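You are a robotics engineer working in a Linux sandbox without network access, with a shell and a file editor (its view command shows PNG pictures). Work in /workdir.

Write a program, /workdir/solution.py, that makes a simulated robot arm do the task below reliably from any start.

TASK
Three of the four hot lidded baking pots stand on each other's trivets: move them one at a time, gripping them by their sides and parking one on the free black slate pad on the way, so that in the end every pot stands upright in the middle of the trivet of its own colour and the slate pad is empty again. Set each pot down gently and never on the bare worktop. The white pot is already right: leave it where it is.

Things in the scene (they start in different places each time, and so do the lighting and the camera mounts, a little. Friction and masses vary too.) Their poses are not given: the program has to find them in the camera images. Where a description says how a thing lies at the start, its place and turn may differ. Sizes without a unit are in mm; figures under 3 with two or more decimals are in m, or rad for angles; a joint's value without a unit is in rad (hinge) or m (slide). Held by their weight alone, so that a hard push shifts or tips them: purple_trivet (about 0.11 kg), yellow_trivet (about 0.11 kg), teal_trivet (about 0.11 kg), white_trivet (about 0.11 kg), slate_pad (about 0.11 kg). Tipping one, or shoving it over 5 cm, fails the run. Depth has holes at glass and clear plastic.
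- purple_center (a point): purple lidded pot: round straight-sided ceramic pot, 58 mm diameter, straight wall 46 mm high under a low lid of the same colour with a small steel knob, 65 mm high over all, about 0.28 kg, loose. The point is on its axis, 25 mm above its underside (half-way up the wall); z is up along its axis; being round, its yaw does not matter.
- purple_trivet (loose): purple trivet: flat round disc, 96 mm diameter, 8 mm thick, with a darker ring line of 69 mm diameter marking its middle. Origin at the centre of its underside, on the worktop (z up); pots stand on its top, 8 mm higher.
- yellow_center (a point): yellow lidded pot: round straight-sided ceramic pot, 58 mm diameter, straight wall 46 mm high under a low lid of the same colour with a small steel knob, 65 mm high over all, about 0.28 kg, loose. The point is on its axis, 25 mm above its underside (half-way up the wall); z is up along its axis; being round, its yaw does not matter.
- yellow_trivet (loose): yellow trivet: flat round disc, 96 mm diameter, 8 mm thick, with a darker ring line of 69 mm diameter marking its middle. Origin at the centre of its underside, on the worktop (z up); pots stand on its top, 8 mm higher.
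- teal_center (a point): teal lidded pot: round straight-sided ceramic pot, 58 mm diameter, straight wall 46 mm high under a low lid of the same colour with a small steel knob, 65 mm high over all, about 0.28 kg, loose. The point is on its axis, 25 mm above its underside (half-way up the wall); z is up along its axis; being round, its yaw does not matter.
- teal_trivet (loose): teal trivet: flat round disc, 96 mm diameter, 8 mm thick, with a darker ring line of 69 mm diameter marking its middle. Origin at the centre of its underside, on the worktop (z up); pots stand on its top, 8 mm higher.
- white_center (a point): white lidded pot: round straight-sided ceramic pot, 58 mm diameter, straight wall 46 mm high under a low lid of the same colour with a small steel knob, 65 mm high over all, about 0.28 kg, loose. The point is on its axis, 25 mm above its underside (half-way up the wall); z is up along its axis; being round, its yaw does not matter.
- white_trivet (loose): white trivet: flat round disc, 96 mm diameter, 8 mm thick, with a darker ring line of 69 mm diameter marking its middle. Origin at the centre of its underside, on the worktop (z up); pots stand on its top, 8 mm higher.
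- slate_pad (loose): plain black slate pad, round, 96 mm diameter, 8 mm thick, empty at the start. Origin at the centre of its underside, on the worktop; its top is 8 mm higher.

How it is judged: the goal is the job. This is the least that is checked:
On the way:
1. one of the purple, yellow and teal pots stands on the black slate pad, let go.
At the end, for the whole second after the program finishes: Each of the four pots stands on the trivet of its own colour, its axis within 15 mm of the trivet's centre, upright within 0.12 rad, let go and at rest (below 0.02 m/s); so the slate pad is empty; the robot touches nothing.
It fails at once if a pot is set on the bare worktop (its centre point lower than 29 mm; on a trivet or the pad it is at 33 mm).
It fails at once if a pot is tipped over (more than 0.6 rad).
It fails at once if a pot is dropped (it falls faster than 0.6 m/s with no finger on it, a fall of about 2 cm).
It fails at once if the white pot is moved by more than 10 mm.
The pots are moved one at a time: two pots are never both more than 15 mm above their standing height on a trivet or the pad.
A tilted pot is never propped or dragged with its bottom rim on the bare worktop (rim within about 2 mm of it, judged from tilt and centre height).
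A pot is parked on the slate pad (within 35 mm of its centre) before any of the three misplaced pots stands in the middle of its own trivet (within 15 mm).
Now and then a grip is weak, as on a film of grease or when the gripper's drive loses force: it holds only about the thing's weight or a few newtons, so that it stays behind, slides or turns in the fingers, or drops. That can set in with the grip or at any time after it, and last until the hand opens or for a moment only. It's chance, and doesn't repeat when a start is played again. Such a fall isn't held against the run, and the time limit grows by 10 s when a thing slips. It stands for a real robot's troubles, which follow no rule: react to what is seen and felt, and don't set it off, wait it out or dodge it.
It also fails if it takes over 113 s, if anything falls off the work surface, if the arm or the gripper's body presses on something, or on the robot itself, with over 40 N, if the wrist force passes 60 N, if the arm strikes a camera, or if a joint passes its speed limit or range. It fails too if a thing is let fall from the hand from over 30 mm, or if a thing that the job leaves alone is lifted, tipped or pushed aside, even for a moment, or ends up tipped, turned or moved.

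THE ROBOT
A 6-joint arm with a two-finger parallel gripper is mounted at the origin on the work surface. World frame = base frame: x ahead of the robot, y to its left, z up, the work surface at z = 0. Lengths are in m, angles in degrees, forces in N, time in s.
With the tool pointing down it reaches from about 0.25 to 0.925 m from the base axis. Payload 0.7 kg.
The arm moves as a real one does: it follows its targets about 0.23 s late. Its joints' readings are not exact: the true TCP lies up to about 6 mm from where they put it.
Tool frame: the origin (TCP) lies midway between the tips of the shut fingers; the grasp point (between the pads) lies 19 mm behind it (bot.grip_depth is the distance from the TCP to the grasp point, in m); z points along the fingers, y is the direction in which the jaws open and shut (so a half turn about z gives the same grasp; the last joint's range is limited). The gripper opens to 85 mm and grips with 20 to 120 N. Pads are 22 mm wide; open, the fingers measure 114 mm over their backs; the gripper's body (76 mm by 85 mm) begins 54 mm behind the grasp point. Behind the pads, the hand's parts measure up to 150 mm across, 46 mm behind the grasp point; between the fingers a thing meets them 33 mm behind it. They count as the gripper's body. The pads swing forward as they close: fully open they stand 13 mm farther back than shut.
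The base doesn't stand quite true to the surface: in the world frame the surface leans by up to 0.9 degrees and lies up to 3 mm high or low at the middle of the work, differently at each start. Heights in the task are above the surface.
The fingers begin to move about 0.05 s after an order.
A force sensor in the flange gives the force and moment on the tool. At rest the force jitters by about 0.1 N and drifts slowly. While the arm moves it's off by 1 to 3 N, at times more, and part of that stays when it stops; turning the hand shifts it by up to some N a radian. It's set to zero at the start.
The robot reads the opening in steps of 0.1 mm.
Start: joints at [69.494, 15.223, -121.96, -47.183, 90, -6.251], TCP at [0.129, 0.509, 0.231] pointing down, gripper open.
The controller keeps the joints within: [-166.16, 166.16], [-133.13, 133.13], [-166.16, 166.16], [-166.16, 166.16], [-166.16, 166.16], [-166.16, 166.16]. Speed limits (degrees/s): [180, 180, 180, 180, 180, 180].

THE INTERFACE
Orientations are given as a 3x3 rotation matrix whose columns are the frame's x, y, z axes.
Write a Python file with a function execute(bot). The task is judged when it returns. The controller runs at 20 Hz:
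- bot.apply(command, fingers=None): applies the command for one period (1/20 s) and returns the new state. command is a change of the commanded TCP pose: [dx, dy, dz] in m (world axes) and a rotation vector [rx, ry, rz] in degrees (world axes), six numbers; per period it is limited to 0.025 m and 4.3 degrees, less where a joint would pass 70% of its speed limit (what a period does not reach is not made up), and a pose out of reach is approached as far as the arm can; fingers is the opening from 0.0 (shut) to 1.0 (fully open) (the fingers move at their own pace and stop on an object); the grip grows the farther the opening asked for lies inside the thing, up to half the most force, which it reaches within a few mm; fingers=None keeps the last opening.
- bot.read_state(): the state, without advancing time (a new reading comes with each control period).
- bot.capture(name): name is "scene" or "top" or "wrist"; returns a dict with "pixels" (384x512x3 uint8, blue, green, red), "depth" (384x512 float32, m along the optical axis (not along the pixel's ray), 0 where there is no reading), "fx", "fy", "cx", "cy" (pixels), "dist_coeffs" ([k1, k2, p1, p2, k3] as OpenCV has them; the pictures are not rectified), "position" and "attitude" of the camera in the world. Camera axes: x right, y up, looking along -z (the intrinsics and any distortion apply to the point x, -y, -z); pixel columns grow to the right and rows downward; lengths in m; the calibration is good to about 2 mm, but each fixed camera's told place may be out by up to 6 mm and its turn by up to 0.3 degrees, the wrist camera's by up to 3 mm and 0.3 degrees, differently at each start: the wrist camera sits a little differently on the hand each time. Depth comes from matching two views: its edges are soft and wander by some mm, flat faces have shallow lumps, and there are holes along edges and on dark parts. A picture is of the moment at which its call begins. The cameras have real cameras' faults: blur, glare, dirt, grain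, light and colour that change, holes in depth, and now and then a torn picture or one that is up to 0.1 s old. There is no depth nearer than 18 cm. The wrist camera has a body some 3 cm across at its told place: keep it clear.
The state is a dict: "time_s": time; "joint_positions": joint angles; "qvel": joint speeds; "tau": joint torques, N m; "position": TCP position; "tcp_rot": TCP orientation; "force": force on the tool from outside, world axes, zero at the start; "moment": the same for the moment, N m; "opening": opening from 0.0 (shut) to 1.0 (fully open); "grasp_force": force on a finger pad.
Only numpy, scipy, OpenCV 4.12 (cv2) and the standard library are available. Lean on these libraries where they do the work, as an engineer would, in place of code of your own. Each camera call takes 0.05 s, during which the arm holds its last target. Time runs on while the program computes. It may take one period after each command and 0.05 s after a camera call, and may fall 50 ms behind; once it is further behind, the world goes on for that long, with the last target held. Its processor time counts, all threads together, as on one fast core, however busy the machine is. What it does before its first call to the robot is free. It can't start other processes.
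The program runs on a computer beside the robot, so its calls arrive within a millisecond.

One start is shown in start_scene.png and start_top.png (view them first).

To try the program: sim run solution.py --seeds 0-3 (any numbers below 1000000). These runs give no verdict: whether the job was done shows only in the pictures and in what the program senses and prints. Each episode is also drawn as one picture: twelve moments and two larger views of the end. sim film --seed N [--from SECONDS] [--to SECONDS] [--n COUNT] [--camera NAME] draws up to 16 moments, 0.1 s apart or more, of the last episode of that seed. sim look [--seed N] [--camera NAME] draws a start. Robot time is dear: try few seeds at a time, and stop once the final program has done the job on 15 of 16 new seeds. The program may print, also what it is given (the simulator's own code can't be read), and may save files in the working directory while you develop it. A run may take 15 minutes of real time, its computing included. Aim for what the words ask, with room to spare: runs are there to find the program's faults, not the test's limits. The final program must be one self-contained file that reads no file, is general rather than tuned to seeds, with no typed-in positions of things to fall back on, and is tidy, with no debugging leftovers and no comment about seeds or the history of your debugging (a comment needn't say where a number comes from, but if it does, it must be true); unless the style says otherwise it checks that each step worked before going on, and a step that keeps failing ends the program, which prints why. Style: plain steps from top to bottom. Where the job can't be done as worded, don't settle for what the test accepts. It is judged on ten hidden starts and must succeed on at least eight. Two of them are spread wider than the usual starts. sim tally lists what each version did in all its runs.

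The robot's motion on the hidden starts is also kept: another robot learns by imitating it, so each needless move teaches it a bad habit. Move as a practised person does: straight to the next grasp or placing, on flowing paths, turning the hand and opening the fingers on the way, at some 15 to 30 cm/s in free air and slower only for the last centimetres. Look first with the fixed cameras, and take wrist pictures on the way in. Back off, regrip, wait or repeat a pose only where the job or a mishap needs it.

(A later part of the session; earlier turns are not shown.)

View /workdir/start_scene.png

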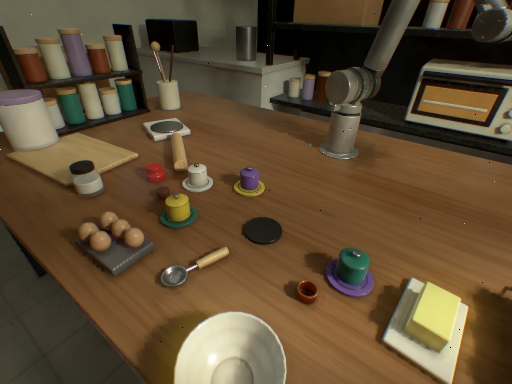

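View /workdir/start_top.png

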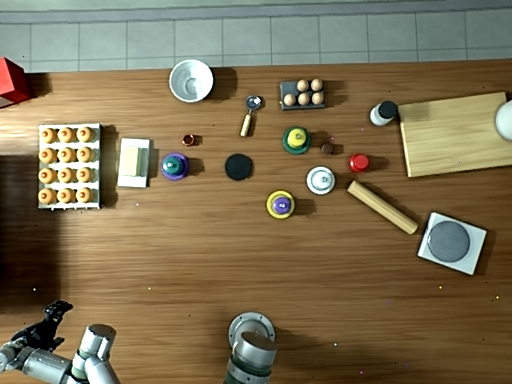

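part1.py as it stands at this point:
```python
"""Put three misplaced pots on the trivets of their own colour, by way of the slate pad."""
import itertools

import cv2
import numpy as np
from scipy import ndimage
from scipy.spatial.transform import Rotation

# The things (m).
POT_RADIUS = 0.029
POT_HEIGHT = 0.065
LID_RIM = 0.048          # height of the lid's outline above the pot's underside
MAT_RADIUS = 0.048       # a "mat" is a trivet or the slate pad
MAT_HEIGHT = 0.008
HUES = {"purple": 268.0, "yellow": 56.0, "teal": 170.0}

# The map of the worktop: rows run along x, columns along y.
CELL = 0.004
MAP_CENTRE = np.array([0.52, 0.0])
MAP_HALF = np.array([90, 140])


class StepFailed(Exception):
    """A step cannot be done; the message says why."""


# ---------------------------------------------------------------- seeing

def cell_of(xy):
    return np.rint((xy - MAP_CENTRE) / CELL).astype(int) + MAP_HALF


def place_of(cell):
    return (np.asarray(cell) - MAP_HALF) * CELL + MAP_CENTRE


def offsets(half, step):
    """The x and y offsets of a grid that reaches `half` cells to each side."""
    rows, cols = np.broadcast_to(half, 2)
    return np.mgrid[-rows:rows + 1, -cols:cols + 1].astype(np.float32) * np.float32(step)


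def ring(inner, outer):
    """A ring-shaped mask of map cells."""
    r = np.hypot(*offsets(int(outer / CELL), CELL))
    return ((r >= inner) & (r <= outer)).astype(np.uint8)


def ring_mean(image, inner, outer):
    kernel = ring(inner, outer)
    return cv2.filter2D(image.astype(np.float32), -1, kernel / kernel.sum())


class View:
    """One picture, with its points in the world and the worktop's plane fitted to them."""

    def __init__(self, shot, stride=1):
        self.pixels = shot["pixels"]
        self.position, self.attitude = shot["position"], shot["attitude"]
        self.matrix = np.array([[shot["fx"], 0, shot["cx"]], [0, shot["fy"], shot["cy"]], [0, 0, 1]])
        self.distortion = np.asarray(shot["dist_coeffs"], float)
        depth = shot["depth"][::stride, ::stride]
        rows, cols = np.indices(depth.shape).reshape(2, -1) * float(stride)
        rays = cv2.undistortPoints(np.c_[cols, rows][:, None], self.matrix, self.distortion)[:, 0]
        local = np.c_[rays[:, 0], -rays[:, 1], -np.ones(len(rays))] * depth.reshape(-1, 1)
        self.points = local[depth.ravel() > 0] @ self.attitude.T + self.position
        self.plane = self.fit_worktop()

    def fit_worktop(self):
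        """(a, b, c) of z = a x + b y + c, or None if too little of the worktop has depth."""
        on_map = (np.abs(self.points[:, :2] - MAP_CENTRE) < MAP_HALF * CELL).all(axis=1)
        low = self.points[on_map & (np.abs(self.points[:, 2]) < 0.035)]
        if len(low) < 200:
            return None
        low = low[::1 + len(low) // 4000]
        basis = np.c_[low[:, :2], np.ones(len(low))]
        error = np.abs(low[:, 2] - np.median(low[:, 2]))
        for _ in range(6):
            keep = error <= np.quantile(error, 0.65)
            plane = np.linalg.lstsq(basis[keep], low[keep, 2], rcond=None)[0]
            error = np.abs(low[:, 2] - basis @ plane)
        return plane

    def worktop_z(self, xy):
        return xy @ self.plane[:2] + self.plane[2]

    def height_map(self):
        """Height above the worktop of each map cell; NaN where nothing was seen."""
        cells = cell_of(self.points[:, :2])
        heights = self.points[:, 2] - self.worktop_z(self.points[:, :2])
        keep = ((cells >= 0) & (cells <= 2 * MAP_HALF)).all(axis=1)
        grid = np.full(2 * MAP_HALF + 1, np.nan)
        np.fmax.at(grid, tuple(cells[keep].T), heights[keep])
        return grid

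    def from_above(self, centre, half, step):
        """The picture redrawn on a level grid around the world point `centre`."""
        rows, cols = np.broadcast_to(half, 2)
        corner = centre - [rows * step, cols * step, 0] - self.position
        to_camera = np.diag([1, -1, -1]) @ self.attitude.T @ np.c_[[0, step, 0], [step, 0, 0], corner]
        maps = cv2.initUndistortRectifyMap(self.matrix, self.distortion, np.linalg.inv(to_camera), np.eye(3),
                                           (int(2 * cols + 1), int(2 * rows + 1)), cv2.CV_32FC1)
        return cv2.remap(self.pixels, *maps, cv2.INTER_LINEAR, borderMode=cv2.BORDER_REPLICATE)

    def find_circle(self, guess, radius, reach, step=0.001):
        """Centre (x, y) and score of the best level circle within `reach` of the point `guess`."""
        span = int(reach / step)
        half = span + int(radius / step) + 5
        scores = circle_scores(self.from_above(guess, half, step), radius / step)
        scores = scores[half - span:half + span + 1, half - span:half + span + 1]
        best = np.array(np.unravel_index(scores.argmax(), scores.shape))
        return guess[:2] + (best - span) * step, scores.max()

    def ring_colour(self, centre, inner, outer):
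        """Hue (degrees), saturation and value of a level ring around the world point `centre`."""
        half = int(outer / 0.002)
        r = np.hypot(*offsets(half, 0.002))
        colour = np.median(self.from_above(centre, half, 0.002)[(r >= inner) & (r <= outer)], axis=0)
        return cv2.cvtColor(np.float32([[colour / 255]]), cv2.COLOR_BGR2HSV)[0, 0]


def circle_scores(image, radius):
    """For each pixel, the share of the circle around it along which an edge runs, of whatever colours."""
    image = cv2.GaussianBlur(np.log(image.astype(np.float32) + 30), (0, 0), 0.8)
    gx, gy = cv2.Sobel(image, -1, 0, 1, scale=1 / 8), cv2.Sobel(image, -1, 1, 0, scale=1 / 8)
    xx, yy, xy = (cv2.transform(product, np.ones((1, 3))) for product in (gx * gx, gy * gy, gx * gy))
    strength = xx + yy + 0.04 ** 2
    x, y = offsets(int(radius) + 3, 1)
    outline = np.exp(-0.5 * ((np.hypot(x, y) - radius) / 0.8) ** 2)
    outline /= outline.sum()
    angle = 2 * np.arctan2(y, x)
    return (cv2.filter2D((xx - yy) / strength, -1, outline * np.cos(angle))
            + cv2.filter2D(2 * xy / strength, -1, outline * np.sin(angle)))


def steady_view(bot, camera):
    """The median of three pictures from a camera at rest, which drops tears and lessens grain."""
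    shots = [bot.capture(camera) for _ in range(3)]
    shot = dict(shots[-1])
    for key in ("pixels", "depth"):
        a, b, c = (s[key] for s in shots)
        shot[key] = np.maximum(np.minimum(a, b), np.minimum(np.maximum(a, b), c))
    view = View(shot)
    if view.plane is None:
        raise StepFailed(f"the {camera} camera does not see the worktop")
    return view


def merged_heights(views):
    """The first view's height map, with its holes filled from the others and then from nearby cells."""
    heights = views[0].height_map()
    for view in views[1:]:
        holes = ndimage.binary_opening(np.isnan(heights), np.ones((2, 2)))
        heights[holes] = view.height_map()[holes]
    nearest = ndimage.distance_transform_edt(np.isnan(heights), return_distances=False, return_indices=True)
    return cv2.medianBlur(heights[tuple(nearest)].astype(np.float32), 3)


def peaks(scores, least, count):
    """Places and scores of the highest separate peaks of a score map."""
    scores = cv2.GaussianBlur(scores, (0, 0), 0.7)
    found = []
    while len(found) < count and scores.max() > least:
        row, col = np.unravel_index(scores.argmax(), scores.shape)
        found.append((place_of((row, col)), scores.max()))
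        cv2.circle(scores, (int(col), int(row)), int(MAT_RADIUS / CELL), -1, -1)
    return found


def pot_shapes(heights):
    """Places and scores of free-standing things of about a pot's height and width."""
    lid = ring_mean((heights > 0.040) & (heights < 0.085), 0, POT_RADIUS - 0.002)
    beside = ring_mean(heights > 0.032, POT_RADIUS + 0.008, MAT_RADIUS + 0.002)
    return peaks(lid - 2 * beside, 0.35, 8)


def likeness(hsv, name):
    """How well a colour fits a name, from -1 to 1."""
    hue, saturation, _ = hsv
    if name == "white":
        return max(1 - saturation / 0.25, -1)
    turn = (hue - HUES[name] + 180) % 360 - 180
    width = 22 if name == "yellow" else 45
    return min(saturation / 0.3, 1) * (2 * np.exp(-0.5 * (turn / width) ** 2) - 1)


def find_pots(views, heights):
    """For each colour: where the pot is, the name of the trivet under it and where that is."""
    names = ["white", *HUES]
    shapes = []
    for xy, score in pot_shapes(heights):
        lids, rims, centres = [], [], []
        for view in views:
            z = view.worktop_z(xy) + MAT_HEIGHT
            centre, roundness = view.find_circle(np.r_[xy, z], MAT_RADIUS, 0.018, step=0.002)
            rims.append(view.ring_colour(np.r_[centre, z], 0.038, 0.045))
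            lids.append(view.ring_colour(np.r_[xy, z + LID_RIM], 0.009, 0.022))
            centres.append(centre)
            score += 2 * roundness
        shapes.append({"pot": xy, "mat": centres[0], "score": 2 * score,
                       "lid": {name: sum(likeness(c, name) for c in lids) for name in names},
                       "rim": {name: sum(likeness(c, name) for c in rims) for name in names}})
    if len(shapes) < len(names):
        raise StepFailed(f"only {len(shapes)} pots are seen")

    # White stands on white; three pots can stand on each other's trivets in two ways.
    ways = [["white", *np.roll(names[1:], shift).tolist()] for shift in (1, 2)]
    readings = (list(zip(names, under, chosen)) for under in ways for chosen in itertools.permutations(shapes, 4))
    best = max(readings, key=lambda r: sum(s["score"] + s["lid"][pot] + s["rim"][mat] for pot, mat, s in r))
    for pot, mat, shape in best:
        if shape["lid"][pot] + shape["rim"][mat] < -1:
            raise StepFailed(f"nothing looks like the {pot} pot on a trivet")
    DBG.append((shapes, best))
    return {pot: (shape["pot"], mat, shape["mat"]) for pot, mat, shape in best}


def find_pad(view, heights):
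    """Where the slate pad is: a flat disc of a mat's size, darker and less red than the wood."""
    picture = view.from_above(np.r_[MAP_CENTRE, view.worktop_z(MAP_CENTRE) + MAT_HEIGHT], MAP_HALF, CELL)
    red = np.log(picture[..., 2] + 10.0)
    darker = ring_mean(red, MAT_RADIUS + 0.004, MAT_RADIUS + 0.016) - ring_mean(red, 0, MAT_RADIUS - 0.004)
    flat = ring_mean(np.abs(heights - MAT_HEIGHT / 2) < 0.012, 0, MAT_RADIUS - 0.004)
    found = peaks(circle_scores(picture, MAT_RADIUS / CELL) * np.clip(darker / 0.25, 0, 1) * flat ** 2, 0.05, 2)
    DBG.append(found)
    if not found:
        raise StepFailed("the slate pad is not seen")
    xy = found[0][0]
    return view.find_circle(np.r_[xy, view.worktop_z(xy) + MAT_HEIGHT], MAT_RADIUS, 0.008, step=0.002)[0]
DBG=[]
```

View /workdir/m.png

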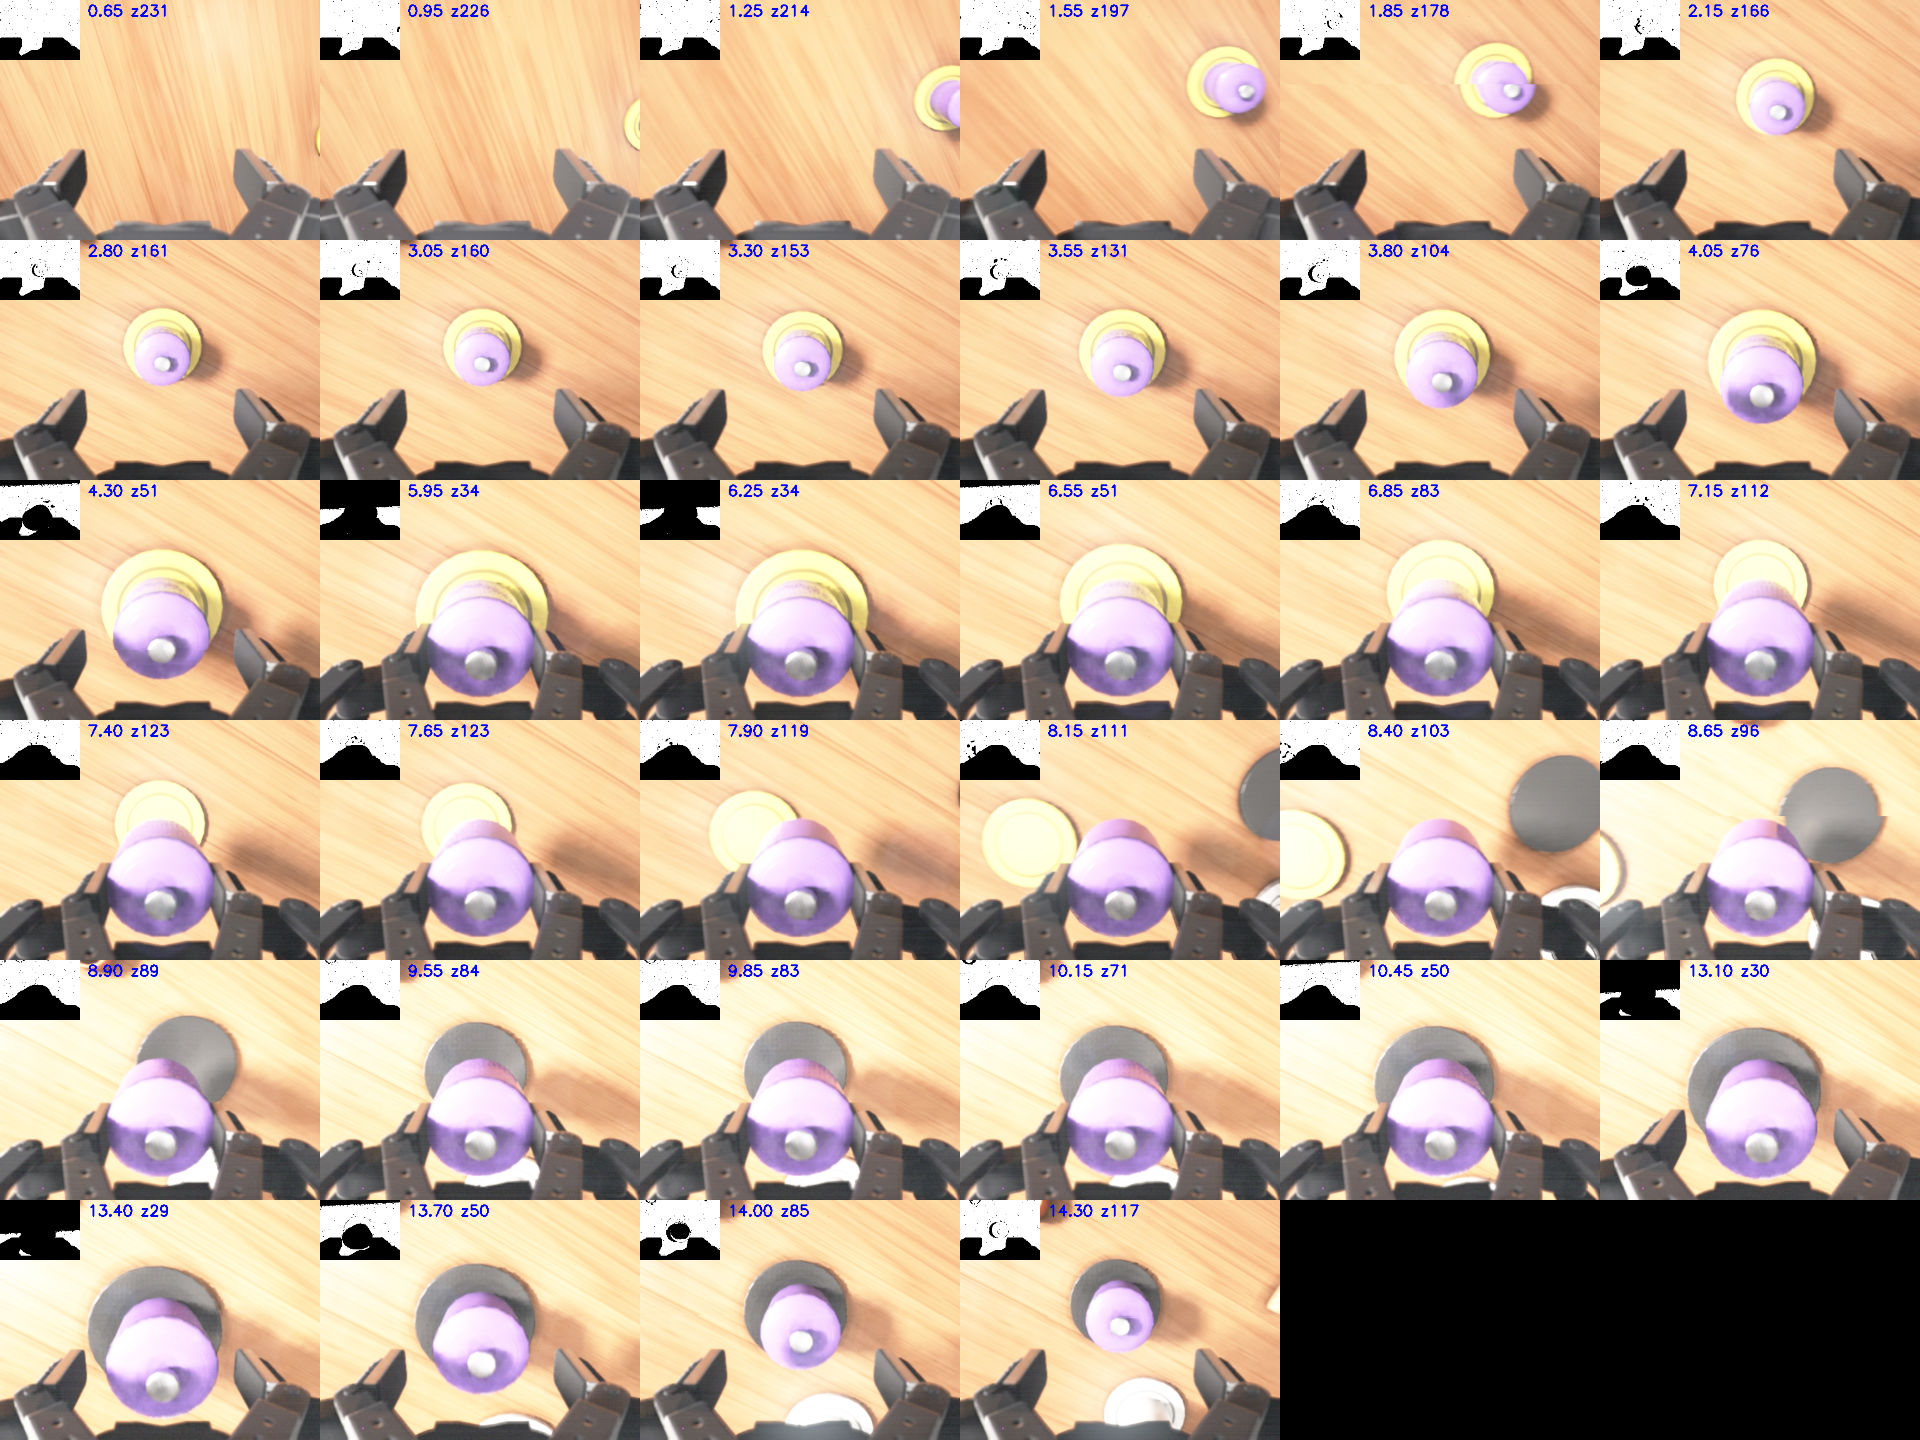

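```bash
cd /workdir; cat > t2.py <<'E'
import pickle,glob,time
from part1 import *
cv2.setNumThreads(1)
np.set_printoptions(precision=1,suppress=True,linewidth=200)
log,shots=pickle.load(open(sorted(glob.glob('data/r_*'))[0],'rb'))
for n,s,c in shots:
    if n!='wrist' or s['time_s']<1.4: continue
    t=time.process_time();v=View(c,8)
    xy,z=(np.array([.396,.355]),.0038) if s['time_s']<8.2 else (np.array([.569,.152]),.0016)
    m,ms=v.find_circle(np.r_[xy,z+.008],.048,.02)
    held=s['opening']<.8
    g=s['position']+[0,0,.026] if held else np.r_[xy,z+.056]
    p,ps=v.find_circle(g,.029,.02)
    t=time.process_time()-t
    sc=[v.find_circle(g+[0,0,dz],.029,.012)[1] for dz in np.arange(-.016,.013,.004)]
    print('%.2f'%s['time_s'],'z %.1f'%(v.worktop_z(xy)*1e3 if v.plane is not None else -99),'mat',(m-xy)*1e3,'%.2f'%ms,'pot',held,(p-g[:2])*1e3,'%.2f'%ps,'%.0fms'%(t*1e3),np.array(sc)*10,s['tcp_rot'].T@(c['position']-s['position'])*1e3)
E
python3 t2.py
```

```text
1.55 z 3.3 mat [2. 0.] 0.62 pot False [1. 1.] 0.67 13ms [5.8 6.2 6.5 6.7 6.7 6.7 6.4 6. ] [  66.4   -0.6 -143.2]
1.85 z 3.6 mat [ 6. -3.] 0.54 pot False [ 6. -3.] 0.52 11ms [5.1 5.2 5.2 5.1 5.2 5.3 5.3 5.3] [  66.4   -0.6 -143.2]
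2.15 z 3.8 mat [1. 0.] 0.78 pot False [-1.  1.] 0.68 11ms [5.  5.6 6.1 6.5 6.8 6.9 6.9 6.7] [  66.4   -0.6 -143.2]
2.80 z 3.9 mat [0. 0.] 0.76 pot False [-1.  1.] 0.71 11ms [5.5 6.2 6.8 7.  7.1 6.9 6.5 6.1] [  66.4   -0.6 -143.2]
3.05 z 3.8 mat [0. 0.] 0.76 pot False [-1.  1.] 0.71 13ms [5.6 6.3 6.9 7.1 7.1 6.9 6.5 6. ] [  66.4   -0.6 -143.2]
3.30 z 3.8 mat [0. 0.] 0.73 pot False [-1.  1.] 0.70 11ms [5.1 6.  6.6 6.9 7.  6.8 6.4 5.9] [  66.4   -0.6 -143.2]
3.55 z 3.8 mat [0. 0.] 0.70 pot False [-1.  1.] 0.72 11ms [4.7 5.7 6.6 7.  7.2 6.9 6.5 5.9] [  66.4   -0.6 -143.2]
3.80 z 3.8 mat [0. 0.] 0.63 pot False [-1.  1.] 0.73 11ms [4.5 5.2 6.3 7.  7.3 7.1 6.3 5.7] [  66.4   -0.6 -143.2]
4.05 z 3.8 mat [0. 0.] 0.63 pot False [-1.  1.] 0.73 11ms [5.4 5.9 6.5 7.2 7.3 6.8 5.9 5.7] [  66.4   -0.6 -143.2]
4.30 z 3.7 mat [1. 0.] 0.61 pot False [1. 2.] 0.73 11ms [4.7 5.6 7.  7.5 7.3 6.  5.8 5.7] [  66.4   -0.6 -143.2]
5.95 z 3.7 mat [0. 0.] 0.50 pot True [1. 1.] 0.62 10ms [4.5 4.5 5.6 6.5 6.2 5.3 4.4 4.6] [  66.4   -0.6 -143.2]
6.25 z 3.6 mat [0. 0.] 0.49 pot True [1. 1.] 0.61 10ms [4.5 4.4 5.6 6.5 6.1 5.3 4.4 4.6] [  66.4   -0.6 -143.2]
6.55 z 3.6 mat [0. 0.] 0.54 pot True [1. 1.] 0.64 11ms [4.5 4.4 5.7 6.7 6.4 5.6 4.7 4.7] [  66.4   -0.6 -143.2]
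6.85 z 3.7 mat [0. 0.] 0.51 pot True [1. 0.] 0.65 11ms [4.8 4.7 5.9 7.  6.5 5.9 5.  4.8] [  66.4   -0.6 -143.2]
7.15 z 3.7 mat [0. 0.] 0.49 pot True [1. 0.] 0.66 11ms [4.3 4.5 6.1 7.1 6.6 5.5 5.  4.8] [  66.4   -0.6 -143.2]
7.40 z 3.7 mat [0. 0.] 0.49 pot True [1. 0.] 0.65 10ms [4.3 4.5 6.1 7.1 6.5 5.4 5.  4.9] [  66.4   -0.6 -143.2]
7.65 z 3.8 mat [0. 0.] 0.46 pot True [1. 0.] 0.64 11ms [4.3 4.4 6.  6.9 6.4 5.4 4.8 4.6] [  66.4   -0.6 -143.2]
7.90 z 3.9 mat [ 0. -1.] 0.40 pot True [1. 0.] 0.62 11ms [4.2 4.4 6.  6.8 6.2 5.2 4.7 4.6] [  66.4   -0.6 -143.2]
8.15 z 4.2 mat [-1. -1.] 0.64 pot True [1. 0.] 0.64 12ms [4.2 4.4 6.  6.9 6.4 5.4 4.8 4.6] [  66.4   -0.6 -143.2]
8.40 z 1.1 mat [0. 3.] 0.64 pot True [1. 0.] 0.63 12ms [4.1 4.4 5.9 6.8 6.3 5.5 4.9 4.5] [  66.4   -0.6 -143.2]
8.65 z 1.2 mat [ 2. -1.] 0.65 pot True [1. 0.] 0.59 10ms [4.  4.6 5.6 6.5 5.9 5.1 4.8 4.6] [  66.4   -0.6 -143.2]
8.90 z 1.5 mat [1. 0.] 0.45 pot True [1. 1.] 0.61 12ms [4.1 4.8 5.9 6.6 6.1 5.  4.8 4.7] [  66.4   -0.6 -143.2]
9.55 z 1.7 mat [0. 0.] 0.47 pot True [1. 1.] 0.60 11ms [4.  4.9 6.  6.7 6.  4.6 4.8 4.7] [  66.4   -0.6 -143.2]
9.85 z 1.6 mat [0. 0.] 0.47 pot True [1. 1.] 0.61 11ms [4.1 4.8 6.  6.7 6.1 4.7 4.8 4.7] [  66.4   -0.6 -143.2]
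10.15 z 1.7 mat [0. 0.] 0.54 pot True [1. 1.] 0.62 11ms [4.5 5.  6.2 6.9 6.2 4.9 4.9 4.8] [  66.4   -0.6 -143.2]
10.45 z 1.7 mat [0. 0.] 0.50 pot True [1. 0.] 0.67 11ms [4.3 5.1 6.2 6.9 6.7 5.3 5.3 5. ] [  66.4   -0.6 -143.2]
13.10 z 1.6 mat [0. 1.] 0.56 pot False [ 0. -2.] 0.81 11ms [4.1 4.7 6.3 8.  8.1 6.7 5.2 5.3] [  66.4   -0.6 -143.2]
13.40 z 1.6 mat [-1.  1.] 0.56 pot False [ 1. -2.] 0.81 12ms [4.  4.6 6.5 8.1 8.1 6.7 5.3 5.5] [  66.4   -0.6 -143.2]
13.70 z 1.7 mat [0. 1.] 0.63 pot False [ 1. -2.] 0.79 11ms [5.1 6.3 7.7 8.4 7.9 6.4 6.1 5.9] [  66.4   -0.6 -143.2]
14.00 z 1.6 mat [-2.  1.] 0.61 pot False [-1. -3.] 0.82 12ms [4.8 5.1 6.2 7.3 8.2 8.4 7.6 6.3] [  66.4   -0.6 -143.2]
14.30 z 1.6 mat [-2.  1.] 0.68 pot False [-1. -3.] 0.84 12ms [5.3 6.1 6.9 7.9 8.4 8.5 7.9 7. ] [  66.4   -0.6 -143.2]
```

```bash
cd /workdir; python3 - <<'E'
s=open('part1.py').read()
s=s.replace("    DBG.append((shapes, best))\n","").replace("    DBG.append(found)\n","").replace("DBG=[]\n","")
s=s.replace("from scipy.spatial.transform import Rotation\n","")
s=s.replace("LID_RIM = 0.048          # height of the lid's outline above the pot's underside\n","LID_RIM = 0.047          # height of the lid's outline above the pot's underside\nLID_TOP = 0.052          # height of the lid around the knob\n")
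s=s.replace('''# The map of the worktop''','''# The hand. Heights are those of the TCP above the worktop unless stated.
FULL_OPENING = 0.085
OPEN, GRIP = 1.0, 0.55   # finger orders
GRIP_HEIGHT = 0.021      # above the pot's underside: pads on the wall, palm clear of the knob
CARRY_HEIGHT = 0.085
TRAVEL_HEIGHT = 0.115
SEARCH_HEIGHT = 0.170
PERIOD = 0.05
SPEED, TOUCH_SPEED = 0.27, 0.016
ACCELERATION = 0.8
TURN_SPEED = 70.0

LEAST_SCORE = 0.3        # share of an outline that must show in a wrist picture
PLACE_TOLERANCE = 0.009
ATTEMPTS = 4

# The map of the worktop''')
s=s.replace('''class StepFailed(Exception):
    """A step cannot be done; the message says why."""
''','''class Mishap(Exception):
    """A step went wrong and can be tried again."""


class GiveUp(Exception):
    """The job cannot go on."""
''').replace("StepFailed","GiveUp")
a=s.index("    def find_circle(");b=s.index("    def ring_colour")
s=s[:a]+'''    def find_circles(self, xy, levels, radius, reach, step):
        """Axis (x, y) and score of the best stack of circles, one at each z of `levels`, within `reach` of xy."""
        span = round(reach / step)
        half = span + round(radius / step) + 5
        scores = np.mean([circle_scores(self.from_above(np.r_[xy, z], half, step), radius / step)
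                          for z in levels], axis=0)
        scores = scores[half - span:half + span + 1, half - span:half + span + 1]
        best = np.array(np.unravel_index(scores.argmax(), scores.shape))
        return xy + (best - span) * step, scores.max()

    def find_mat(self, xy, top_z, reach, step=0.001):
        return self.find_circles(xy, [top_z], MAT_RADIUS, reach, step)

    def find_pot(self, xy, foot_z, reach, step=0.001):
        return self.find_circles(xy, [foot_z, foot_z + LID_RIM], POT_RADIUS, reach, step)

'''+s[b:]
s=s.replace("view.find_circle(np.r_[xy, z], MAT_RADIUS, 0.018, step=0.002)","view.find_mat(xy, z, 0.018, step=0.002)")
s=s.replace("def find_pots(","def name_pots(")
a=s.index("def find_pad(")
s=s[:a]+'''def find_pad(views, heights):
    """Where the slate pad is: a flat disc of a mat's size, darker and less red than the wood."""
    scores = []
    for view in views:
        picture = view.from_above(np.r_[MAP_CENTRE, view.worktop_z(MAP_CENTRE) + MAT_HEIGHT], MAP_HALF, CELL)
        red = np.log(picture[..., 2] + 10.0)
        darker = ring_mean(red, MAT_RADIUS + 0.004, MAT_RADIUS + 0.016) - ring_mean(red, 0, MAT_RADIUS - 0.004)
        scores.append(circle_scores(picture, MAT_RADIUS / CELL) * np.clip(darker / 0.25, 0, 1))
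    flat = ring_mean(np.abs(heights - MAT_HEIGHT / 2) < 0.012, 0, MAT_RADIUS - 0.004)
    # The peaks are widened because the cameras disagree by some millimetres.
    agreed = np.mean([cv2.dilate(score, ring(0, 0.013)) for score in scores], axis=0)
    found = peaks(agreed * flat ** 2, 0.35, 1)
    if not found:
        raise GiveUp("the slate pad is not seen")
    xy = found[0][0]
    return views[0].find_mat(xy, views[0].worktop_z(xy) + MAT_HEIGHT, 0.018, step=0.002)[0]


class Table:
    """What is known of the worktop: surveyed by the fixed cameras, then refined by the wrist camera."""

    def __init__(self, bot):
        views = [steady_view(bot, "top"), steady_view(bot, "scene")]
        self.clutter = merged_heights(views)
        self.mats = {"slate": find_pad(views, self.clutter)}
        self.pots, self.first_on = {}, {}
        for name, (xy, mat, mat_xy) in name_pots(views, self.clutter).items():
            self.pots[name], self.first_on[name], self.mats[mat] = xy, mat, mat_xy
            draw_disc(self.clutter, xy, MAT_RADIUS - CELL, MAT_HEIGHT)
        self.foot_height = dict.fromkeys(self.pots, MAT_HEIGHT)
        self.plane = views[0].plane
        self.map_shift = np.zeros(2)
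        self.aligned = False

    def z(self, xy):
        return xy @ self.plane[:2] + self.plane[2]

    def set_z(self, xy, z):
        self.plane[2] += z - self.z(xy)

    def align(self, shift):
        """Shift the whole survey by the top camera's error, as the wrist camera finds it."""
        self.pots = {name: xy + shift for name, xy in self.pots.items()}
        self.mats = {name: xy + shift for name, xy in self.mats.items()}
        self.map_shift, self.aligned = shift, True

    def obstacles(self, without):
        """The height map of everything except the pot `without`."""
        heights = self.clutter.copy()
        for name, xy in self.pots.items():
            if name != without:
                draw_disc(heights, xy - self.map_shift, POT_RADIUS + CELL, self.foot_height[name] + POT_HEIGHT)
        return heights


# ---------------------------------------------------------------- planning

def plan_moves(table, hand_xy):
    """The four (pot, mat) moves, parking the pot that makes the whole way shortest."""
    plans = []
    for first in HUES:
        second = table.first_on[first]
        third = table.first_on[second]
        stops = [second, "slate", third, second, first, third, "slate", first]
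        length = arc_lengths(np.array([hand_xy] + [table.mats[stop] for stop in stops]))[-1]
        plans.append((length, [(first, "slate"), (second, second), (third, third), (first, first)]))
    return min(plans)[1]


def turned(xy, yaw):
    c, s = np.cos(np.radians(yaw)), np.sin(np.radians(yaw))
    return xy @ np.array([[c, s], [-s, c]])


def choose_yaw(table, name, xy, yaw_now):
    """The hand's yaw nearest to the present one that leaves the open fingers room around a pot at xy."""
    heights = table.obstacles(without=name)
    around = place_of(np.argwhere(heights > 0.018)) + table.map_shift - xy
    near = np.hypot(*around.T) < 0.12
    around, tall = around[near], heights[heights > 0.018][near]
    # The hand is wider the higher up a neighbour reaches.
    half_size = np.c_[np.interp(tall, [0.03, 0.09], [0.015, 0.040]), np.interp(tall, [0.03, 0.08], [0.057, 0.075])]

    def cost(yaw):
        gaps = np.linalg.norm(np.maximum(np.abs(turned(around, -yaw)) - half_size, 0), axis=1)
        return abs(yaw - yaw_now) + 8000 * (0.018 - gaps.min(initial=0.018)) + 10 * np.sum(gaps == 0)

    bearing = np.degrees(np.arctan2(xy[1], xy[0]))
    return min((yaw for yaw in yaw_now + np.arange(-240, 241, 5) if abs(yaw - bearing) <= 115), key=cost)


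def arc_lengths(path):
    return np.r_[0, np.cumsum(np.linalg.norm(np.diff(path, axis=0), axis=1))]


def points_at(wanted, given, path):
    return np.column_stack([np.interp(wanted, given, column) for column in path.T])


def arch(start, goal, top_z, bow):
    """A path up from start, across at top_z and down to goal, with round corners, bowed sideways by `bow`."""
    across = goal[:2] - start[:2]
    distance = max(np.linalg.norm(across), 1e-6)
    cut = min(distance / 2, 0.08)
    first_z = max(top_z, start[2])
    t = np.linspace(0, 1, 60)[:, None]
    corner = np.hstack([(1 - t) ** 2, 2 * t * (1 - t), t ** 2])
    slope = (top_z - first_z) / distance
    up = corner @ [[0, max(first_z - 0.04, start[2])], [0, first_z], [cut, first_z + slope * cut]]
    down = corner @ [[distance - cut, top_z - slope * cut], [distance, top_z], [distance, max(top_z - 0.04, goal[2])]]
    side_view = np.vstack([[0, start[2]], up, down, [distance, goal[2]]])
    lengths = arc_lengths(side_view)
    along, z = points_at(np.linspace(0, lengths[-1], int(lengths[-1] / 0.003) + 3), lengths, side_view).T
    share = along[:, None] / distance
    return np.c_[start[:2] + share * across + bow * np.sin(np.pi * share) * turned(across / distance, 90), z]


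def clear_path(table, name, start, goal, carrying):
    """The shortest arch that keeps the hand, and the pot if it is carried, clear of the other things."""
    least, radius, hangs = (CARRY_HEIGHT, 0.062, GRIP_HEIGHT) if carrying else (TRAVEL_HEIGHT, 0.072, 0)
    heights = table.obstacles(without=name)
    floor = np.maximum(cv2.dilate(heights, ring(0, radius)) + hangs + 0.022,
                       cv2.dilate(heights, ring(0, 0.092)) - 0.02)
    paths = []
    for bow in (0, 0.025, -0.025, 0.05, -0.05, 0.075, -0.075, 0.1, -0.1):
        track = arch(start, goal, least, bow)[:, :2]
        cells = np.clip(cell_of(track - table.map_shift), 0, 2 * MAP_HALF)
        top_z = np.max(np.maximum(floor[tuple(cells.T)], least) + table.z(track))
        if bow == 0 or np.hypot(*track.T).min() > 0.3:
            paths.append(arch(start, goal, top_z, bow))
    return min(paths, key=lambda path: arc_lengths(path)[-1])


def timetable(path, turn, end_speed):
    """Times at the path's points, and the share of a turn of `turn` degrees made at each."""
    lengths = arc_lengths(path)
    steps = np.maximum(np.diff(lengths), 1e-9)
    bends = np.linalg.norm(np.diff(np.diff(path, axis=0) / steps[:, None], axis=0), axis=1) / steps[1:]
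    squares = np.r_[0, np.minimum(SPEED ** 2, 1.5 * ACCELERATION / (bends + 1e-9)), end_speed ** 2]
    speeds = np.sqrt(np.min(squares + 2 * ACCELERATION * np.abs(lengths[:, None] - lengths), axis=1))
    # The hand turns only while it is well above both ends, or on its way down from higher up.
    aloft = lengths[path[:, 2] >= min(path[-1, 2] + 0.035, path[:, 2].max() - 0.002)]
    share = np.clip((lengths - aloft[0]) / max(aloft[-1] - aloft[0], 1e-9), 0, 1)
    share = share ** 2 * (3 - 2 * share)
    durations = np.maximum(2 * steps / (speeds[:-1] + speeds[1:] + 1e-9), np.diff(share) * abs(turn) / TURN_SPEED)
    return np.r_[0, np.cumsum(durations)], share


# ---------------------------------------------------------------- moving

def shortened(vector, most):
    return vector * min(1, most / (np.linalg.norm(vector) + 1e-12))


class Arm:
    """The arm with its hand pointing down; keeps track of the commanded position and yaw."""

    def __init__(self, bot):
        self.bot = bot
        self.state = bot.read_state()
        self.target = self.position.copy()
        self.target_yaw = self.yaw
        self.lifts = [self.state["force"][2]] * 12

    @property
    def position(self):
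        return self.state["position"]

    @property
    def yaw(self):
        return np.degrees(np.arctan2(self.state["tcp_rot"][1, 0], self.state["tcp_rot"][0, 0]))

    @property
    def gap(self):
        return self.state["opening"] * FULL_OPENING

    @property
    def push(self):
        """How much the upward force on the hand has just grown."""
        return self.lifts[-1] - np.median(self.lifts[:-3])

    def step(self, target=None, yaw=None, fingers=None):
        """One control period towards a target; what the period cannot reach is left for the next."""
        move = np.zeros(3) if target is None else shortened(target - self.target, 0.022)
        turn = 0 if yaw is None else np.clip(yaw - self.target_yaw, -4, 4)
        self.target, self.target_yaw = self.target + move, self.target_yaw + turn
        self.state = self.bot.apply([*move, 0, 0, turn], fingers)
        self.lifts = self.lifts[1:] + [self.state["force"][2]]

    def follow(self, path, yaw, aim=None, end_speed=0.0):
        """Run along a path, yielding after each period. Its end is steered to `aim`, which may change meanwhile."""
        aim = path[-1] if aim is None else aim
        times, share = timetable(path, yaw - self.target_yaw, end_speed)
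        poses = np.c_[path, self.target_yaw + share * (yaw - self.target_yaw)]
        begun, now, shift = self.bot.read_state()["time_s"], 0.0, np.zeros(3)
        while now < times[-1] or np.linalg.norm(aim - self.target) > 0.0005:
            now = min(self.bot.read_state()["time_s"] - begun + PERIOD, now + 2 * PERIOD)
            shift += shortened(aim - path[-1] - shift, 0.004)
            pose = points_at([now], times, poses)[0]
            self.step(pose[:3] + shift, pose[3])
            yield

    def go_to(self, goal):
        for _ in self.follow(arch(self.target, goal, goal[2], 0), self.target_yaw):
            pass

    def wait_for(self, condition, seconds, fingers=None):
        for _ in range(round(seconds / PERIOD)):
            self.step(fingers=fingers)
            if condition():
                return True
        return False

    def look(self):
        self.state = self.bot.read_state()
        return View(self.bot.capture("wrist"), stride=8)

    def can_see(self, xy, behind):
        """Whether xy is close, and at most `behind` on the side that the hand hides from its camera."""
        ahead = turned(xy - self.position[:2], -self.yaw)
        return np.linalg.norm(ahead) < 0.08 and ahead[0] > -behind


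def agreed(sightings):
    """The latest sighting that an earlier one bears out, or None: a single picture may be torn or old."""
    for late, early in itertools.combinations(sightings[::-1], 2):
        if np.linalg.norm(late - early) < 0.0025:
            return late
    return None


# ---------------------------------------------------------------- the steps

def reach_for(arm, table, name):
    """Bring the open hand down around a pot, correcting by wrist pictures on the way in."""
    xy, foot = table.pots[name], table.foot_height[name]
    mat = min(table.mats, key=lambda m: np.linalg.norm(table.mats[m] - xy))
    aim = np.r_[xy, table.z(xy) + foot + GRIP_HEIGHT]
    path = clear_path(table, name, arm.target, aim, carrying=False)
    pots_seen, mats_seen = [], []
    for _ in arm.follow(path, choose_yaw(table, name, xy, arm.target_yaw), aim):
        if arm.push > 10:
            raise Mishap("the hand met something on its way down")
        if agreed(pots_seen) is None and arm.can_see(xy, behind=0.04):
            view = arm.look()
            z = table.z(xy) if view.plane is None else view.worktop_z(xy)
            centre, score = view.find_pot(xy, z + foot, 0.024)
            if score > LEAST_SCORE:
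                pots_seen.append(np.r_[centre, z + foot + GRIP_HEIGHT])
                aim[:] = pots_seen[-1]
            centre, score = view.find_mat(table.mats[mat], z + MAT_HEIGHT, 0.022)
            if score > LEAST_SCORE:
                mats_seen.append(centre)
        if not pots_seen and arm.target[2] < aim[2] + 0.02 and arm.can_see(xy, behind=0.04):
            raise Mishap("the wrist camera does not see the pot")

    mat_xy = agreed(mats_seen)
    if not table.aligned:
        table.align(aim[:2] - xy if mat_xy is None else mat_xy - table.mats[mat])
    if mat_xy is not None:
        table.mats[mat] = mat_xy
    table.pots[name] = aim[:2].copy()
    table.set_z(aim[:2], aim[2] - foot - GRIP_HEIGHT)
    if not arm.wait_for(lambda: np.linalg.norm(arm.position - aim) < 0.006 or arm.push > 10, 1.0) or arm.push > 10:
        raise Mishap("the hand did not get down around the pot")


def grip(arm):
    """Close on the pot. Returns where its axis lies from the TCP, along the hand's level axes."""
    arm.wait_for(lambda: arm.state["grasp_force"] > 20 and arm.gap < 2 * POT_RADIUS, 0.8, fingers=GRIP)
    if arm.state["grasp_force"] < 15 or abs(arm.gap - 2 * POT_RADIUS) > 0.006:
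        raise Mishap("the fingers got no firm grip")
    centre, score = arm.look().find_pot(arm.position[:2], arm.position[2] - GRIP_HEIGHT, 0.006)
    return turned(centre - arm.position[:2], -arm.yaw) if score > LEAST_SCORE else np.zeros(2)


def check_held(arm):
    if arm.gap < 2 * POT_RADIUS - 0.006:
        raise Mishap("the pot slipped out of the fingers")


def slid_by(arm, view, in_hand):
    """How far the held pot has slid down between the fingers."""
    xy = arm.position[:2] + turned(in_hand, arm.yaw)
    return max(np.arange(0, 0.025, 0.003),
               key=lambda slid: view.find_pot(xy, arm.position[2] - GRIP_HEIGHT - slid, 0.0015, step=0.0015)[1])


def carry(arm, table, name, mat, in_hand):
    """Carry the pot to just above the middle of a mat, correcting by wrist pictures on the way in."""
    xy = table.mats[mat]
    yaw = choose_yaw(table, name, xy, arm.target_yaw)
    from_mat = np.r_[-turned(in_hand, yaw), MAT_HEIGHT + GRIP_HEIGHT + 0.004]
    aim = np.r_[xy, table.z(xy)] + from_mat
    path = clear_path(table, name, arm.target, aim, carrying=True)
    seen = []
    for _ in arm.follow(path, yaw, aim, end_speed=TOUCH_SPEED):
        check_held(arm)
        table.pots[name] = arm.position[:2].copy()
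        if arm.push > 6 and np.linalg.norm(arm.position - aim) < 0.03:
            return
        if agreed(seen) is None and len(seen) < 5 and arm.can_see(xy, behind=0.015):
            view = arm.look()
            if view.plane is not None:
                table.set_z(xy, view.worktop_z(xy))
            centre, score = view.find_mat(xy, table.z(xy) + MAT_HEIGHT, 0.012)
            if score > LEAST_SCORE:
                table.mats[mat] = centre
            aim[:] = np.r_[table.mats[mat], table.z(xy) + slid_by(arm, view, in_hand)] + from_mat
            seen.append(aim.copy())


def set_down(arm, table, mat):
    """Lower the pot slowly until the mat bears it, then open the fingers."""
    lowest = table.z(table.mats[mat]) + MAT_HEIGHT + GRIP_HEIGHT - 0.005
    while arm.push < 4 and arm.position[2] > lowest and arm.target[2] > lowest - 0.008:
        check_held(arm)
        arm.step(arm.target - [0, 0, TOUCH_SPEED * PERIOD])
    # The target runs ahead of the arm: bring it back so that the pot is not pressed down.
    arm.step(np.r_[arm.target[:2], arm.position[2] - 0.001], fingers=OPEN)
    if not arm.wait_for(lambda: arm.gap > 2 * POT_RADIUS + 0.010, 1.5):
        raise GiveUp("the fingers do not open")


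def check_placed(arm, table, name, mat):
    xy = table.mats[mat]
    for _ in range(3):
        centre, score = arm.look().find_pot(xy, table.z(xy) + MAT_HEIGHT, 0.018)
        if score > LEAST_SCORE and np.linalg.norm(centre - xy) < PLACE_TOLERANCE:
            table.pots[name], table.foot_height[name] = centre, MAT_HEIGHT
            return
    raise Mishap("the pot is not seen in the middle of the mat")


def find_again(arm, table, name):
    """After a mishap: open the hand, rise above where the pot last was and see where it stands now."""
    last = table.pots[name]
    arm.step(fingers=OPEN)
    arm.go_to(np.r_[last, table.z(last) + SEARCH_HEIGHT])
    arm.wait_for(lambda: np.linalg.norm(arm.position - arm.target) < 0.004, 1.0)
    for camera in ("wrist", "scene", "top"):
        view = steady_view(arm.bot, camera)
        shift = np.zeros(2) if camera == "wrist" else table.map_shift
        heights, known = merged_heights([view]), table.obstacles(without=name)
        for xy, _ in sorted(pot_shapes(heights), key=lambda shape: np.linalg.norm(shape[0] - last)):
            cell = np.clip(cell_of(xy + shift - table.map_shift), 0, 2 * MAP_HALF)
            foot = max(ring_mean(heights, 0.012, 0.022)[tuple(cell_of(xy))] - LID_TOP, 0)
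            centre, score = view.find_pot(xy, view.worktop_z(xy) + foot, 0.010, 0.001 if camera == "wrist" else 0.002)
            if known[tuple(cell)] < 0.03 and score > LEAST_SCORE:
                table.pots[name], table.foot_height[name] = centre + shift, float(foot)
                return
    raise GiveUp(f"the {name} pot is not seen standing upright anywhere")


def move_pot(arm, table, name, mat):
    for _ in range(ATTEMPTS):
        try:
            reach_for(arm, table, name)
            in_hand = grip(arm)
            carry(arm, table, name, mat, in_hand)
            set_down(arm, table, mat)
            check_placed(arm, table, name, mat)
        except Mishap as mishap:
            print(f"Moving the {name} pot: {mishap}.")
            find_again(arm, table, name)
        error = np.linalg.norm(table.pots[name] - table.mats[mat])
        if error < PLACE_TOLERANCE:
            print(f"The {name} pot stands on the {mat} mat, {1000 * error:.0f} mm from its middle.")
            return
    raise GiveUp(f"the {name} pot is not on the {mat} mat after {ATTEMPTS} attempts")


def withdraw(arm, table):
    xy = arm.target[:2]
    arm.go_to(np.r_[xy, table.z(xy) + TRAVEL_HEIGHT])
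    if not arm.wait_for(lambda: np.linalg.norm(arm.position - arm.target) < 0.006, 1.0):
        raise GiveUp("the hand did not rise clear of the last pot")


def execute(bot):
    try:
        table = Table(bot)
        arm = Arm(bot)
        for name, mat in plan_moves(table, arm.position[:2]):
            move_pot(arm, table, name, mat)
        withdraw(arm, table)
    except GiveUp as reason:
        print(f"Stopped: {reason}.")
'''
s=s.replace("    agreed = np.mean([cv2.dilate","    joint = np.mean([cv2.dilate").replace("peaks(agreed * flat","peaks(joint * flat")
s=s.replace('''class View:''','''def draw_disc(grid, xy, radius, value):
    row, col = cell_of(xy)
    cv2.circle(grid, (int(col), int(row)), round(radius / CELL), value, cv2.FILLED)


class View:''')
s=s.replace('''        row, col = np.unravel_index(scores.argmax(), scores.shape)
        found.append((place_of((row, col)), scores.max()))
        cv2.circle(scores, (int(col), int(row)), int(MAT_RADIUS / CELL), -1, -1)
''','''        xy = place_of(np.unravel_index(scores.argmax(), scores.shape))
        found.append((xy, scores.max()))
        draw_disc(scores, xy, MAT_RADIUS, -1)
''')
open('solution.py','w').write(s)
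E
cat >> rec.py <<'E'
    open(f[:-3]+'txt','w').write('\n'.join(NOTES))
NOTES=[]; _fc=View.find_circles; _look=Arm.look; NOW=[0]
def look(s):
    v=_look(s); NOW[0]=s.state['time_s']; return v
Arm.look=look
def fc(s,xy,lv,r,reach,step):
    c,sc=_fc(s,xy,lv,r,reach,step)
    if step==.001: NOTES.append('%.2f %s reach %d d %s at %s z %.1f score %.2f camz %.0f'%(NOW[0],'pot' if r<.04 else 'mat',reach*1e3,np.round((c-xy)*1e3),np.round(c*1e3),lv[0]*1e3,sc,s.position[2]*1e3-143))
    return c,sc
View.find_circles=fc
_sb=slid_by
def slid_by(*a):
    r=_sb(*a); NOTES.append('   slid %.0f'%(r*1e3)); return r
E
cat > t3.py <<'E'
import pickle,glob,time
from solution import *
class B:
    def __init__(s,d): s.d=d;s.i=0
    def capture(s,n): s.i+=1; return s.d[n][s.i%3]
for f in sorted(glob.glob('data/g_*')):
    T=Table(B(pickle.load(open(f,'rb'))));p=np.array([.129,.509,.231]);yaw=75.7;o=[]
    for n,m in plan_moves(T,p[:2]):
        for xy,c in((T.pots[n],False),(T.mats[m],True)):
            t=time.process_time();g=np.r_[xy,T.z(xy)+.029];P=clear_path(T,n,p,g,c);y=choose_yaw(T,n,xy,yaw);tt,_=timetable(P,y-yaw,0)
            d=(g-p)[:2];bow=np.abs((P[:,:2]-p[:2])@turned(d/np.linalg.norm(d),90)).max()
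            o.append('z%d b%d y%d %.1fs'%(P[:,2].max()*1e3,bow*1e3,y,tt[-1]));p=g;yaw=y;t=time.process_time()-t
        T.pots[n]=T.mats[m]
    print(' | '.join(o),'%.0fms'%(t*1e3))
log,shots=pickle.load(open(sorted(glob.glob('data/r_*'))[0],'rb'))
for n,s,c in shots:
    if n=='wrist' and (2<s['time_s']<3.6 or s['time_s']>14.2):
        v=View(c);h=merged_heights([v]);S=pot_shapes(h);print(S,[ring_mean(h,.012,.022)[tuple(cell_of(x))] for x,_ in S],v.find_pot(S[0][0],v.worktop_z(S[0][0])+.008,.01))
E
python3 t3.py
```

```text
z472 b0 y75 4.0s | z91 b0 y75 1.7s | z119 b0 y75 2.4s | z120 b0 y75 3.3s | z121 b0 y75 3.0s | z87 b0 y75 1.2s | z119 b0 y75 2.4s | z89 b0 y75 1.8s 12ms
z432 b24 y75 3.6s | z86 b74 y75 2.9s | z113 b0 y75 1.9s | z86 b0 y75 1.8s | z116 b0 y75 2.8s | z83 b0 y75 1.5s | z113 b0 y75 1.9s | z84 b0 y75 1.5s 10ms
z434 b0 y75 4.1s | z87 b49 y75 1.9s | z117 b0 y75 1.8s | z87 b24 y75 2.6s | z118 b0 y75 1.7s | z119 b0 y75 2.3s | z117 b0 y75 1.8s | z88 b0 y75 1.1s 11ms
z431 b0 y75 4.2s | z112 b0 y75 2.3s | z111 b0 y75 1.6s | z82 b0 y75 1.3s | z112 b0 y75 2.8s | z111 b0 y75 2.2s | z111 b0 y75 1.6s | z80 b0 y75 1.2s 10ms
z424 b24 y75 3.9s | z81 b0 y75 1.7s | z112 b0 y75 2.0s | z82 b0 y75 1.5s | z111 b0 y75 2.6s | z82 b0 y75 1.8s | z112 b0 y75 2.0s | z79 b0 y75 1.6s 10ms
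z432 b0 y75 4.9s | z91 b0 y75 1.3s | z121 b0 y75 2.0s | z90 b0 y75 1.8s | z120 b0 y75 2.7s | z87 b0 y75 1.2s | z121 b0 y75 2.1s | z91 b74 y75 2.4s 10ms
z427 b0 y75 4.4s | z86 b24 y75 2.0s | z116 b0 y75 2.0s | z85 b0 y75 1.2s | z115 b0 y75 1.9s | z85 b0 y75 1.2s | z116 b0 y75 2.0s | z86 b0 y75 1.6s 10ms
z428 b0 y75 4.7s | z89 b74 y75 1.9s | z116 b0 y75 1.8s | z89 b74 y75 2.2s | z119 b0 y75 2.6s | z86 b0 y75 1.6s | z116 b0 y75 1.8s | z85 b0 y75 1.3s 10ms
z435 b0 y75 4.9s | z88 b0 y75 2.0s | z118 b0 y75 1.5s | z88 b49 y75 2.4s | z117 b0 y75 2.3s | z88 b0 y75 1.6s | z118 b0 y75 1.5s | z88 b0 y75 1.6s 11ms
z508 b0 y75 4.5s | z83 b0 y75 1.5s | z115 b0 y75 2.3s | z85 b74 y75 2.9s | z113 b0 y75 2.2s | z85 b0 y75 1.6s | z115 b0 y75 2.3s | z83 b0 y75 1.1s 10ms
z482 b0 y75 4.5s | z95 b24 y75 1.9s | z122 b0 y75 1.7s | z125 b0 y75 2.7s | z125 b0 y75 3.0s | z90 b0 y75 1.3s | z122 b0 y75 1.7s | z92 b0 y75 1.5s 11ms
z432 b0 y75 3.8s | z86 b0 y70 2.9s | z116 b0 y70 3.0s | z83 b0 y70 1.5s | z115 b0 y70 2.2s | z85 b0 y70 1.4s | z116 b0 y70 2.9s | z86 b24 y70 1.9s 10ms
[(array([0.392, 0.352]), np.float32(0.94516164))] [np.float32(0.06274803)] (array([0.395, 0.356]), np.float32(0.48763967))
[(array([0.392, 0.356]), np.float32(0.94614315))] [np.float32(0.06276691)] (array([0.394, 0.356]), np.float32(0.5222001))
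[(array([0.392, 0.356]), np.float32(0.93336684))] [np.float32(0.06278358)] (array([0.395, 0.356]), np.float32(0.52065897))
[(array([0.392, 0.356]), np.float32(0.92968154))] [np.float32(0.06281922)] (array([0.394, 0.356]), np.float32(0.5150859))
[(array([0.388, 0.356]), np.float32(0.8936808))] [np.float32(0.062858164)] (array([0.394, 0.356]), np.float32(0.51417816))
[(array([0.564, 0.148]), np.float32(0.88928646))] [np.float32(0.06278514)] (array([0.567, 0.149]), np.float32(0.62662977))
```

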